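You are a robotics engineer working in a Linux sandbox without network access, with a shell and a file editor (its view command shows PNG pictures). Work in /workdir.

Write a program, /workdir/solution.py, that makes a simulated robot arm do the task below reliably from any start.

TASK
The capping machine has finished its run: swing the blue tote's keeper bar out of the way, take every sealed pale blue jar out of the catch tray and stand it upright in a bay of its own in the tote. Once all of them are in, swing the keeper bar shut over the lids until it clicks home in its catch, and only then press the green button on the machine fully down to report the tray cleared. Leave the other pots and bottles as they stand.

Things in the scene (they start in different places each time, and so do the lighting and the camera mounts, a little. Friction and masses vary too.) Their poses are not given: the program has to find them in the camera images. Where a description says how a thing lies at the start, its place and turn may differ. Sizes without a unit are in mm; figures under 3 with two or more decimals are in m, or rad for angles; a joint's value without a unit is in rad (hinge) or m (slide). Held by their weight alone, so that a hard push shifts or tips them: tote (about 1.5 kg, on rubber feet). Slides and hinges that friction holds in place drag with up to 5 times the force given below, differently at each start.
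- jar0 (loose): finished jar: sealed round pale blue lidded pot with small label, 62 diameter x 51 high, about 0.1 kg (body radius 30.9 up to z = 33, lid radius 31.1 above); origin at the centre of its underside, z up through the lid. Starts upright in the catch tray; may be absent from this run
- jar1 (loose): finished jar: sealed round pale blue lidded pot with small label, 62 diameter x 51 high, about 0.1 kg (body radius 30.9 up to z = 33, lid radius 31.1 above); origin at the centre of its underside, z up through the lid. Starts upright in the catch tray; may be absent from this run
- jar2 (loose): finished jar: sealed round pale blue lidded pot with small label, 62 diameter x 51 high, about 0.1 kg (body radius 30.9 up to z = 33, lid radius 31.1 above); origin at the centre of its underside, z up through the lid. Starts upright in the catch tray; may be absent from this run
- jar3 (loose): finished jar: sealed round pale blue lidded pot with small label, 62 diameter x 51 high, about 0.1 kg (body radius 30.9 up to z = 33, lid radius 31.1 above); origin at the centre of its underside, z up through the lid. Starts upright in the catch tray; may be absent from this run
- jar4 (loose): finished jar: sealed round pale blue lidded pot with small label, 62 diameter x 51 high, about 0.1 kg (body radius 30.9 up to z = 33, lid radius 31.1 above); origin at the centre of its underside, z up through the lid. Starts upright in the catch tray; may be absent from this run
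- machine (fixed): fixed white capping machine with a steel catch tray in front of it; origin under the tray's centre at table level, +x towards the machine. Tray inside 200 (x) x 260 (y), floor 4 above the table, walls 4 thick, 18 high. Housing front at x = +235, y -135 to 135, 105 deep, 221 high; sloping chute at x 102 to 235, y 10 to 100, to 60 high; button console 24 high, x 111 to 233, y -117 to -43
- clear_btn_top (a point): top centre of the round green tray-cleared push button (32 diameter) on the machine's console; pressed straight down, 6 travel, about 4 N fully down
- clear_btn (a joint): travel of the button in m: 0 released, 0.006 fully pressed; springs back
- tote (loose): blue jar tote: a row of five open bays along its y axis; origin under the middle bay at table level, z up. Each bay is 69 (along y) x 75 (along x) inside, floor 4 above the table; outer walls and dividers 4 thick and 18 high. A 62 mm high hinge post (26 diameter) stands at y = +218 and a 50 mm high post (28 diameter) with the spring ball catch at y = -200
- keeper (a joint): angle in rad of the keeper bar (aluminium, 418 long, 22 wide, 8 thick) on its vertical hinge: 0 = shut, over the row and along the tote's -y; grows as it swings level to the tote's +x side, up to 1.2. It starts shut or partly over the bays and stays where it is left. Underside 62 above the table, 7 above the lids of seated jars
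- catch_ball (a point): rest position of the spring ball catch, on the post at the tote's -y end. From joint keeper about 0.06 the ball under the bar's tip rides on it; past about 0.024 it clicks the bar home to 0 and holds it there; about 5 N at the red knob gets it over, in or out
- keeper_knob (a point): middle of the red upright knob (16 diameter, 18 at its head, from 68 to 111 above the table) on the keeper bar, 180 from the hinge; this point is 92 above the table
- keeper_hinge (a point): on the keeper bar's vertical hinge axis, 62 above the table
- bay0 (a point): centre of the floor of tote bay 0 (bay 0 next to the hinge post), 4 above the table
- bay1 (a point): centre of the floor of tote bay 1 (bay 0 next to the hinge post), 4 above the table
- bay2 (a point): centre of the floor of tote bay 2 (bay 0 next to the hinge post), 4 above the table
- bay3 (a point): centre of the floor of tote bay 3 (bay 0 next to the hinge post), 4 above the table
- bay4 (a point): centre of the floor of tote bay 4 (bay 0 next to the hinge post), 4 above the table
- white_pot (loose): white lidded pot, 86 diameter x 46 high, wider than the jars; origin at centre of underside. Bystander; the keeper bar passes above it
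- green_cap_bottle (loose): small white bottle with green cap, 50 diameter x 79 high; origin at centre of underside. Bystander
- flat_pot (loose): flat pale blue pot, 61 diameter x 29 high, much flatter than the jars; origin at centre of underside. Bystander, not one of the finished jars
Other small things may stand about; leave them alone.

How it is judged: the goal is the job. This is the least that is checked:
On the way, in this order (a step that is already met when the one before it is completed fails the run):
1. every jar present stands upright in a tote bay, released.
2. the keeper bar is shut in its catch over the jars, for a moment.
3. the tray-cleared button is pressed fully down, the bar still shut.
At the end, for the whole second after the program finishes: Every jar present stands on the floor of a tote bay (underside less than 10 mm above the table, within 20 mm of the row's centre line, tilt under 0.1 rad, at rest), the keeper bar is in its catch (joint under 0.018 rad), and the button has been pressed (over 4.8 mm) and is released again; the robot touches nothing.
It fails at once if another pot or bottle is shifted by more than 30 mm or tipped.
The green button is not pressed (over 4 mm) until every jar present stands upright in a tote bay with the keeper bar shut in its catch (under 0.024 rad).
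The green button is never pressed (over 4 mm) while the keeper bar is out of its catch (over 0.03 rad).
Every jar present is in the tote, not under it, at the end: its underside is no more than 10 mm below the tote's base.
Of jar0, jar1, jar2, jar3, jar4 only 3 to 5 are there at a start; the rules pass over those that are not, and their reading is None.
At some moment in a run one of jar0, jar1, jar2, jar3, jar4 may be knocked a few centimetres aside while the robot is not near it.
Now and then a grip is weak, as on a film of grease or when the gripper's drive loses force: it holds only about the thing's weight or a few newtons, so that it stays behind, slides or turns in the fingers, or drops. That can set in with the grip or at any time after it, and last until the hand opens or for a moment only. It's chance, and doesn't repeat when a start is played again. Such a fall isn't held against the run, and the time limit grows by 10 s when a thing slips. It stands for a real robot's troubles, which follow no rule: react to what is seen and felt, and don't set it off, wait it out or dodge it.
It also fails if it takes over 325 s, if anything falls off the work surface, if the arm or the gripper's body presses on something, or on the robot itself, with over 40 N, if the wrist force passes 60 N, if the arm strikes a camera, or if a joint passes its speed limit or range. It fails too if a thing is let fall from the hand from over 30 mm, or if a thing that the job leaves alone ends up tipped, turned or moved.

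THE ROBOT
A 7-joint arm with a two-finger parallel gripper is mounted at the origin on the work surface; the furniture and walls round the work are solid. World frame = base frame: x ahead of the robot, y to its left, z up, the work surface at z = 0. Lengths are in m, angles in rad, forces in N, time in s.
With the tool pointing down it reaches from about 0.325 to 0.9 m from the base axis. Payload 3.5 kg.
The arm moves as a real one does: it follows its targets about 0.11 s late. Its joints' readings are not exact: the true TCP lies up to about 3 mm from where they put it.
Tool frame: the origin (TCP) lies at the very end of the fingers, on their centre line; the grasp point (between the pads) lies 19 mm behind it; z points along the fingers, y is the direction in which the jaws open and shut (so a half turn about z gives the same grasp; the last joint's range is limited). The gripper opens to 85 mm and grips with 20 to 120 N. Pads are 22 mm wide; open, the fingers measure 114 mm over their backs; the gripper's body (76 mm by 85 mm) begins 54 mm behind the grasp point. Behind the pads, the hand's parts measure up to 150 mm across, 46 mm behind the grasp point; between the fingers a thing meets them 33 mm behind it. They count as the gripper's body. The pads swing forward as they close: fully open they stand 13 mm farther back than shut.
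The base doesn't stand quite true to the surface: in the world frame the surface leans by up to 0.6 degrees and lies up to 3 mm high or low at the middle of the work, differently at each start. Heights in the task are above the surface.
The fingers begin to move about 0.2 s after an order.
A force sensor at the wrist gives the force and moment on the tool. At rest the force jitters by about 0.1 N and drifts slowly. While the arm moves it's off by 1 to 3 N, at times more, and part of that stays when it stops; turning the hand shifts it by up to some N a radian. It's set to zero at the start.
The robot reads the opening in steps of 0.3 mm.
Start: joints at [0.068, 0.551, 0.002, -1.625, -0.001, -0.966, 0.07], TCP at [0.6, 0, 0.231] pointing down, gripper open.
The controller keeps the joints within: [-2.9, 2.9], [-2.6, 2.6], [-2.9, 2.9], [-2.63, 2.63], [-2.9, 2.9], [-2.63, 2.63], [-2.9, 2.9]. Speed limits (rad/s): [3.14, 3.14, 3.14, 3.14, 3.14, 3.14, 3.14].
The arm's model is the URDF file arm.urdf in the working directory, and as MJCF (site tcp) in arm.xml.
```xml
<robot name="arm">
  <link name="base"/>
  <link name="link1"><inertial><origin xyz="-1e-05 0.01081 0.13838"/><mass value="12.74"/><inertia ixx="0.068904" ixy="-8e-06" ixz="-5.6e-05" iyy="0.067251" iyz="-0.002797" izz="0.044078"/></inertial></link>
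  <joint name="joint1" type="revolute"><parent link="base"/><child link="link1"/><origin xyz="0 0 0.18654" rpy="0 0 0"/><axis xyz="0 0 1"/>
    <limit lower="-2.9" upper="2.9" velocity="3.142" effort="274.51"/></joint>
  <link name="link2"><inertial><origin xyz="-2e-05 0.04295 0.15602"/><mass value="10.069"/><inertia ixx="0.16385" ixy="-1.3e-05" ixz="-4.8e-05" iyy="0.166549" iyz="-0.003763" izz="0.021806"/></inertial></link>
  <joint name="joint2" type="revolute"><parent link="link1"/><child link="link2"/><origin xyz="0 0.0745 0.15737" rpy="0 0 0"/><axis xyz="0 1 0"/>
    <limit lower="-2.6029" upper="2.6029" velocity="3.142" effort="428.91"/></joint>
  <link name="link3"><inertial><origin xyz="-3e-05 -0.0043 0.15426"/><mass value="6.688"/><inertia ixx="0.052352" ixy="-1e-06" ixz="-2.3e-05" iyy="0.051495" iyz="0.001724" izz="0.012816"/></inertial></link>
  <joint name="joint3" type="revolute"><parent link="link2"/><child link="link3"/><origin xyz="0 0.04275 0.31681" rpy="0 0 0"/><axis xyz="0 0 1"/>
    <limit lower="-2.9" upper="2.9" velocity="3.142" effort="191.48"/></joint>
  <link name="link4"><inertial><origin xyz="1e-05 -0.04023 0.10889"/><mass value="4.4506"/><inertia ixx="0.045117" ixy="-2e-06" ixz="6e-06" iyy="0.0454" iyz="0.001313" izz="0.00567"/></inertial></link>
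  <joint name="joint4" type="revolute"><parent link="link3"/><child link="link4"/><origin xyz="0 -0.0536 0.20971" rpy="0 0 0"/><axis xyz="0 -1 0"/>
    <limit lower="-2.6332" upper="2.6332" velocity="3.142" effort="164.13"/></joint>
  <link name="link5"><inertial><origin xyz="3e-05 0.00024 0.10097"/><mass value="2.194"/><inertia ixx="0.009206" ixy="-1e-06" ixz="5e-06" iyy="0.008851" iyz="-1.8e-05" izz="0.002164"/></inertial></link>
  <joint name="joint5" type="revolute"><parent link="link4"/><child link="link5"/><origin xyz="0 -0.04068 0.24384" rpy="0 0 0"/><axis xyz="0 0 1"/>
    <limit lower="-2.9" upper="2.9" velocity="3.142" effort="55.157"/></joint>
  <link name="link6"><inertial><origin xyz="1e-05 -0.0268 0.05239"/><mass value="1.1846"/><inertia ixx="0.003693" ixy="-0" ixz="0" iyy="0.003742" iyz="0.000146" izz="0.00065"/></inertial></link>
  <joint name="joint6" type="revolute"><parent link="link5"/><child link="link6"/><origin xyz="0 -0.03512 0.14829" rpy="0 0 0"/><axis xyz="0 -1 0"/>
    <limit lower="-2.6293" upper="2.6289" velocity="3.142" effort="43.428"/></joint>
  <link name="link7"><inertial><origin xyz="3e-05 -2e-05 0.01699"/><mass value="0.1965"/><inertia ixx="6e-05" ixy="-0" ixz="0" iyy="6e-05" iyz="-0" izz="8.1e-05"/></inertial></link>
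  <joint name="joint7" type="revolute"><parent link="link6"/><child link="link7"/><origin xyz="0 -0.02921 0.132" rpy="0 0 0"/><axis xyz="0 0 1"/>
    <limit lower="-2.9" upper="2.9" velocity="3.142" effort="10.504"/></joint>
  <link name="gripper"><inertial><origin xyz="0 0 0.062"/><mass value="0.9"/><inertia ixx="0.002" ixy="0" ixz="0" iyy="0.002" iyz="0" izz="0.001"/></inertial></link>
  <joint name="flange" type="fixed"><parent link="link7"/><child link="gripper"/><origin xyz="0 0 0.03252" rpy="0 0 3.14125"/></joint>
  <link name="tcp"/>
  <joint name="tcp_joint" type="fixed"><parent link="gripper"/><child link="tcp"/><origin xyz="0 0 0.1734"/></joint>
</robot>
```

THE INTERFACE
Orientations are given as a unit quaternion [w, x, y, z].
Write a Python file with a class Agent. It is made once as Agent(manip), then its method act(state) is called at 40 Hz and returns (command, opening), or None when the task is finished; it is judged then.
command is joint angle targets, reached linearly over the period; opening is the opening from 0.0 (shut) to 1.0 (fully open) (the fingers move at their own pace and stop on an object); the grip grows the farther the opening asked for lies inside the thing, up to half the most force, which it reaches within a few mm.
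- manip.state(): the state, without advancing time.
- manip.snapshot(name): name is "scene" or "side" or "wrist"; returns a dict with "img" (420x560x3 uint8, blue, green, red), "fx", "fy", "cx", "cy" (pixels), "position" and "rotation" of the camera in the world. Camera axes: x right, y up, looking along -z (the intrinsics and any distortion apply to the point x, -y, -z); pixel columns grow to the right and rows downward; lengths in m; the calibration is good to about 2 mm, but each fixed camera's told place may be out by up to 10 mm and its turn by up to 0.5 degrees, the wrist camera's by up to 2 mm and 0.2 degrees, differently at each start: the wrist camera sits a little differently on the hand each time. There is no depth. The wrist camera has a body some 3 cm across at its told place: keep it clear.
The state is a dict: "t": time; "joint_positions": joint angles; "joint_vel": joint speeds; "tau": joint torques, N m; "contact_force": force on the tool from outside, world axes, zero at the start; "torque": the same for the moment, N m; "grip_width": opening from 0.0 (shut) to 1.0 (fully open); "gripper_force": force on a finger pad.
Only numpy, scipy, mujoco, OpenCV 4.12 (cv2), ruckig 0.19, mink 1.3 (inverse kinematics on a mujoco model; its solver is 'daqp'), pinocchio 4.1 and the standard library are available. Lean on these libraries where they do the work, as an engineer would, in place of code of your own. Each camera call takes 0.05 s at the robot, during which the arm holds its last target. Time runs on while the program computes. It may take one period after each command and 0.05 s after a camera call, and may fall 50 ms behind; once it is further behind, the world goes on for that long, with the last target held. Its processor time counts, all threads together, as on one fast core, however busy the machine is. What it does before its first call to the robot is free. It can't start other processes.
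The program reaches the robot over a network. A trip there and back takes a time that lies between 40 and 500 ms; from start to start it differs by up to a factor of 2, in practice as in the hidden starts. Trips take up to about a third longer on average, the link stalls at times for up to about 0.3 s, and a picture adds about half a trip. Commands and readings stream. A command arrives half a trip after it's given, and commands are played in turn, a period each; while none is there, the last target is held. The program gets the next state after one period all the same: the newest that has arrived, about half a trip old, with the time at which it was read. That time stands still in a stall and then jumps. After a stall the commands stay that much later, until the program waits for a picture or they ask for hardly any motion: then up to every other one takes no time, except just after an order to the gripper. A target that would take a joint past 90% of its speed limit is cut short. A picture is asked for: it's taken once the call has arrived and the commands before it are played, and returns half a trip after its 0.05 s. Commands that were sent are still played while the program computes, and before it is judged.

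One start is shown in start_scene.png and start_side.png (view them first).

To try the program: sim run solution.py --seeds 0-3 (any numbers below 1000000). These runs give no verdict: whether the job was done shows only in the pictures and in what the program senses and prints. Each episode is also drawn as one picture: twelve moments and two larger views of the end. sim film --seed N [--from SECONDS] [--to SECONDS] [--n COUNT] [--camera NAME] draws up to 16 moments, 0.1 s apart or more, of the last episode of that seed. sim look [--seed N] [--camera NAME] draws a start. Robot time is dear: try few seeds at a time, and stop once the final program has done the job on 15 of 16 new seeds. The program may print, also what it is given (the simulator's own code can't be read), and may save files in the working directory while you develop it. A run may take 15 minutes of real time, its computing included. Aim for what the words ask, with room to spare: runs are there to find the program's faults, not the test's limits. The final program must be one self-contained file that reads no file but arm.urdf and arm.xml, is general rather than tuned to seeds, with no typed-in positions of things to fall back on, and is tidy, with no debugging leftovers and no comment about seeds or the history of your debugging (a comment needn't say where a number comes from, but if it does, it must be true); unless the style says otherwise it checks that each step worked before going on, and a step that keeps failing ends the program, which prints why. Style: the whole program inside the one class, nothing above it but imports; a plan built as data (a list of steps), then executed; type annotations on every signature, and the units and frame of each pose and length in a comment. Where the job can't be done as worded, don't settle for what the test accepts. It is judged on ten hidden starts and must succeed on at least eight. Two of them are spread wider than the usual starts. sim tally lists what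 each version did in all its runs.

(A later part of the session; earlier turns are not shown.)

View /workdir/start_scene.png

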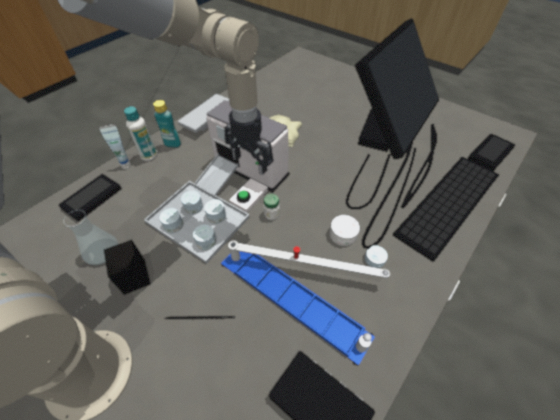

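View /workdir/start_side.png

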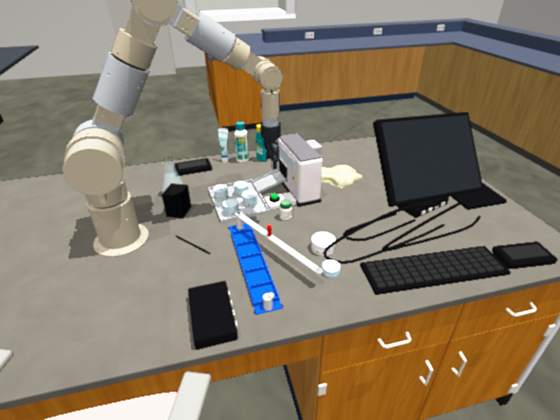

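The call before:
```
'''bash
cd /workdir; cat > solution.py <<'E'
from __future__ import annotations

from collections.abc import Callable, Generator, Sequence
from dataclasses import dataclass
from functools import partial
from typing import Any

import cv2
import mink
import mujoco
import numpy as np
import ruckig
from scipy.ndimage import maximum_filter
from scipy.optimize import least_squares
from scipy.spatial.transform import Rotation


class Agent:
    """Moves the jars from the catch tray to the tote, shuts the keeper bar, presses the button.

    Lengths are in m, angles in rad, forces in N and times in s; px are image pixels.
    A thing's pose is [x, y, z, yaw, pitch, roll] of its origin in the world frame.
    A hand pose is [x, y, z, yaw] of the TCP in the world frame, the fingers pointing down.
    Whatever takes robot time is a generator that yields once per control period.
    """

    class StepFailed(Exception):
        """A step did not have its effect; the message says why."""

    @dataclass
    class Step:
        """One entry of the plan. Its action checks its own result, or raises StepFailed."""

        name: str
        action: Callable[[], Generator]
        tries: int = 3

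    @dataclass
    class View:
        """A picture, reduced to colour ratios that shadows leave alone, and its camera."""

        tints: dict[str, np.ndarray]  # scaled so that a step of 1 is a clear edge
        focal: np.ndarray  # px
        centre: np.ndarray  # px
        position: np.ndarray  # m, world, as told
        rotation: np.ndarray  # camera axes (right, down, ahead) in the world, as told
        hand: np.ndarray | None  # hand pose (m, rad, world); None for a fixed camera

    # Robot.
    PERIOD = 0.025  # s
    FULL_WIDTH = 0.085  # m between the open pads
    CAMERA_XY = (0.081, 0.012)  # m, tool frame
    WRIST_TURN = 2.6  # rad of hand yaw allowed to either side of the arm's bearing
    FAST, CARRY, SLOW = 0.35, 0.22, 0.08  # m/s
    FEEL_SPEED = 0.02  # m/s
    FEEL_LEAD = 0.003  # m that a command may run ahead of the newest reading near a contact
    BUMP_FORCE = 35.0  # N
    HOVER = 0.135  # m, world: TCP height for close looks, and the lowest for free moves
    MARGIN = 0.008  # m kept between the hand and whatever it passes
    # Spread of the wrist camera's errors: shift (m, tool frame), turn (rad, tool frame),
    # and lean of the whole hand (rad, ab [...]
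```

```text
seed 1: ran (43.58 s, 0.57 s of it while the program computed)
  peaks (forces smoothed over 0.04 s; joint_speed as a share of its limit): {'wrist_N': 2.29, 'joint_speed': 0.58}
  printed:
    27 s: 'open the keeper bar', try 1: no red knob in sight
    34 s: 'open the keeper bar', try 2: no red knob in sight
    42 s: 'open the keeper bar', try 3: no red knob in sight
    Stopped: 'open the keeper bar' failed 3 times.
    log 662403
seed 1 drawn, picture: /workdir/pics/film_6_1.png
1 run
   2.5 _find_knob #2 1 [ 584.9 -123.    92.     0.     0.     0. ] d [ 1.1 -1.8  0. ] sup 0.88 cpu 0.02
   2.5 _find_knob #2 1 [ 584.9 -123.    92.     0.     0.     0. ] d [ 1.1 -1.8  0. ] sup 0.88 cpu 0.02
   2.5 KEEPER 0.3653 mount [0. 0. 0. 0. 0. 0. 0. 0.]
   2.5 _measure_tote #2 1 [ 521.  -172.2    0.   -27.5    0.     0. ] d [ 1.8 -1.2  0. ] sup 0.86 cpu 0.04
   2.5 _find_knob #2 1 [ 584.9 -123.    92.     0.     0.     0. ] d [ 1.1 -1.8  0. ] sup 0.88 cpu 0.02
   2.5 KEEPER 0.3584 mount [0. 0. 0. 0. 0. 0. 0. 0.]
  10.7 _measure_tote #6 5 [ 523.8 -171.8    0.4  -19.7   -8.6    1.9] d [2.8 0.4 0.4] sup 0.87 cpu 0.28
  10.7 _find_knob #6 5 [ 586.7 -124.3   92.4    0.     0.     0. ] d [ 1.1 -2.5  0. ] sup 0.64 cpu 0.06
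  10.7 KEEPER 0.3552 mount [-0.7 -0.1  0.  -2.8  4.7 -7.   3.7 -2.2]
  14.9 MACHINE [ 536.4  238.1    0.  -122.2    0.     0. ]
  14.9 _find_jars #10 1 [471.2 154.6   4.5   0.    0.    0. ] d [1.  1.3 0. ] sup 0.96 cpu 0.02
  14.9 _find_jars #10 1 [585.3 143.5   5.1   0.    0.    0. ] d [-0.7  0.5 -0.4] sup 1.00 cpu 0.02
  14.9 _find_jars #10 1 [503.4 326.    5.1   0.    0.    0. ] d [ 1.7 -2.8 -0. ] sup 0.98 cpu 0.02
  14.9 _find_jars #10 1 [541.4 226.6   5.1   0.    0.    0. ] d [ 1.7 -1.4 -0.2] sup 0.81 cpu 0.02
  14.9 _find_jars #10 1 [525.5 -19.4   4.6   0.    0.    0. ] d [-1.3  4.4 -0.1] sup 0.42 cpu 0.03
  14.9 _find_jars #10 1 [699.3  29.2   6.2   0.    0.    0. ] d [-0.5  0.4 -0.1] sup 0.31 cpu 0.02
  17.5 _find_jars #12 2 [502.8 326.    4.5   0.    0.    0. ] d [ 1.9 -1.1  0.5] sup 0.93 cpu 0.03
  17.5 _find_jars #12 2 [472.8 153.7   6.7   0.    0.    0. ] d [1.2 0.3 2.7] sup 0.97 cpu 0.04
  17.5 _find_jars #12 2 [585.2 143.5   5.4   0.    0.    0. ] d [-1.9  0.2  1.4] sup 0.95 cpu 0.03
  17.5 _find_jars #12 2 [541.  226.3   3.8   0.    0.    0. ] d [ 0.1  0.8 -0.2] sup 0.91 cpu 0.03
  17.5 _is_jar #12 2 [502.8 326.1   4.5   0.    0.    0. ] d [0. 0. 0.] sup 0.93 cpu 0.00
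  17.5 _is_jar #12 2 [502.2 326.6   1.1   0.    0.    0. ] d [-0.6  0.6  1.1] sup 0.54 cpu 0.04
  17.5 _is_jar #12 2 [472.8 153.8   6.7   0.    0.    0. ] d [0. 0. 0.] sup 0.97 cpu 0.01
  17.5 _is_jar #12 2 [471.1 152.7   1.5   0.    0.    0. ] d [-1.7 -1.1  1.5] sup 0.40 cpu 0.04
  17.5 _is_jar #12 2 [585.2 143.5   5.4   0.    0.    0. ] d [-0. -0.  0.] sup 0.95 cpu 0.01
  17.5 _is_jar #12 2 [584.8 142.9   0.4   0.    0.    0. ] d [-0.5 -0.5  0.4] sup 0.42 cpu 0.04
  17.5 _is_jar #12 2 [541.  226.3   3.8   0.    0.    0. ] d [ 0. -0.  0.] sup 0.91 cpu 0.01
  17.5 _is_jar #12 2 [540.5 226.7   0.2   0.    0.    0. ] d [-0.4  0.3  0.2] sup 0.47 cpu 0.05
  19.7 _find_knob #13 1 [ 588.1 -123.    92.4    0.     0.     0. ] d [-0.5 -2.3  0. ] sup 0.72 cpu 0.03
  19.7 KEEPER 0.3646 mount [-0.7 -0.1  0.  -2.8  4.7 -7.   3.7 -2.2]
  26.8 _measure_tote #14 1 [ 523.9 -173.1    0.4  -19.9   -8.6    1.9] d [ 0.1 -1.4  0. ] sup 0.94 cpu 0.03
  28.7 _find_knob #15 1 [679.7 -51.8  92.4   0.    0.    0. ] d [ 2.3 -0.7  0. ] sup 0.66 cpu 0.02
  28.7 KEEPER 1.0257 mount [-0.7 -0.1  0.  -2.8  4.7 -7.   3.7 -2.2]
  34.1 _measure_tote #16 1 [ 524.  -173.1    0.4  -20.    -8.6    1.9] d [0. 0. 0.] sup 0.95 cpu 0.03
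  36.1 _find_knob #17 1 [679.7 -51.8  92.4   0.    0.    0. ] d [ 2.9 -0.5  0. ] sup 0.65 cpu 0.02
  36.1 KEEPER 1.0259 mount [-0.7 -0.1  0.  -2.8  4.7 -7.   3.7 -2.2]
  41.5 _measure_tote #18 1 [ 524.  -173.1    0.4  -20.2   -8.6    1.9] d [0.  0.1 0. ] sup 0.95 cpu 0.04
```

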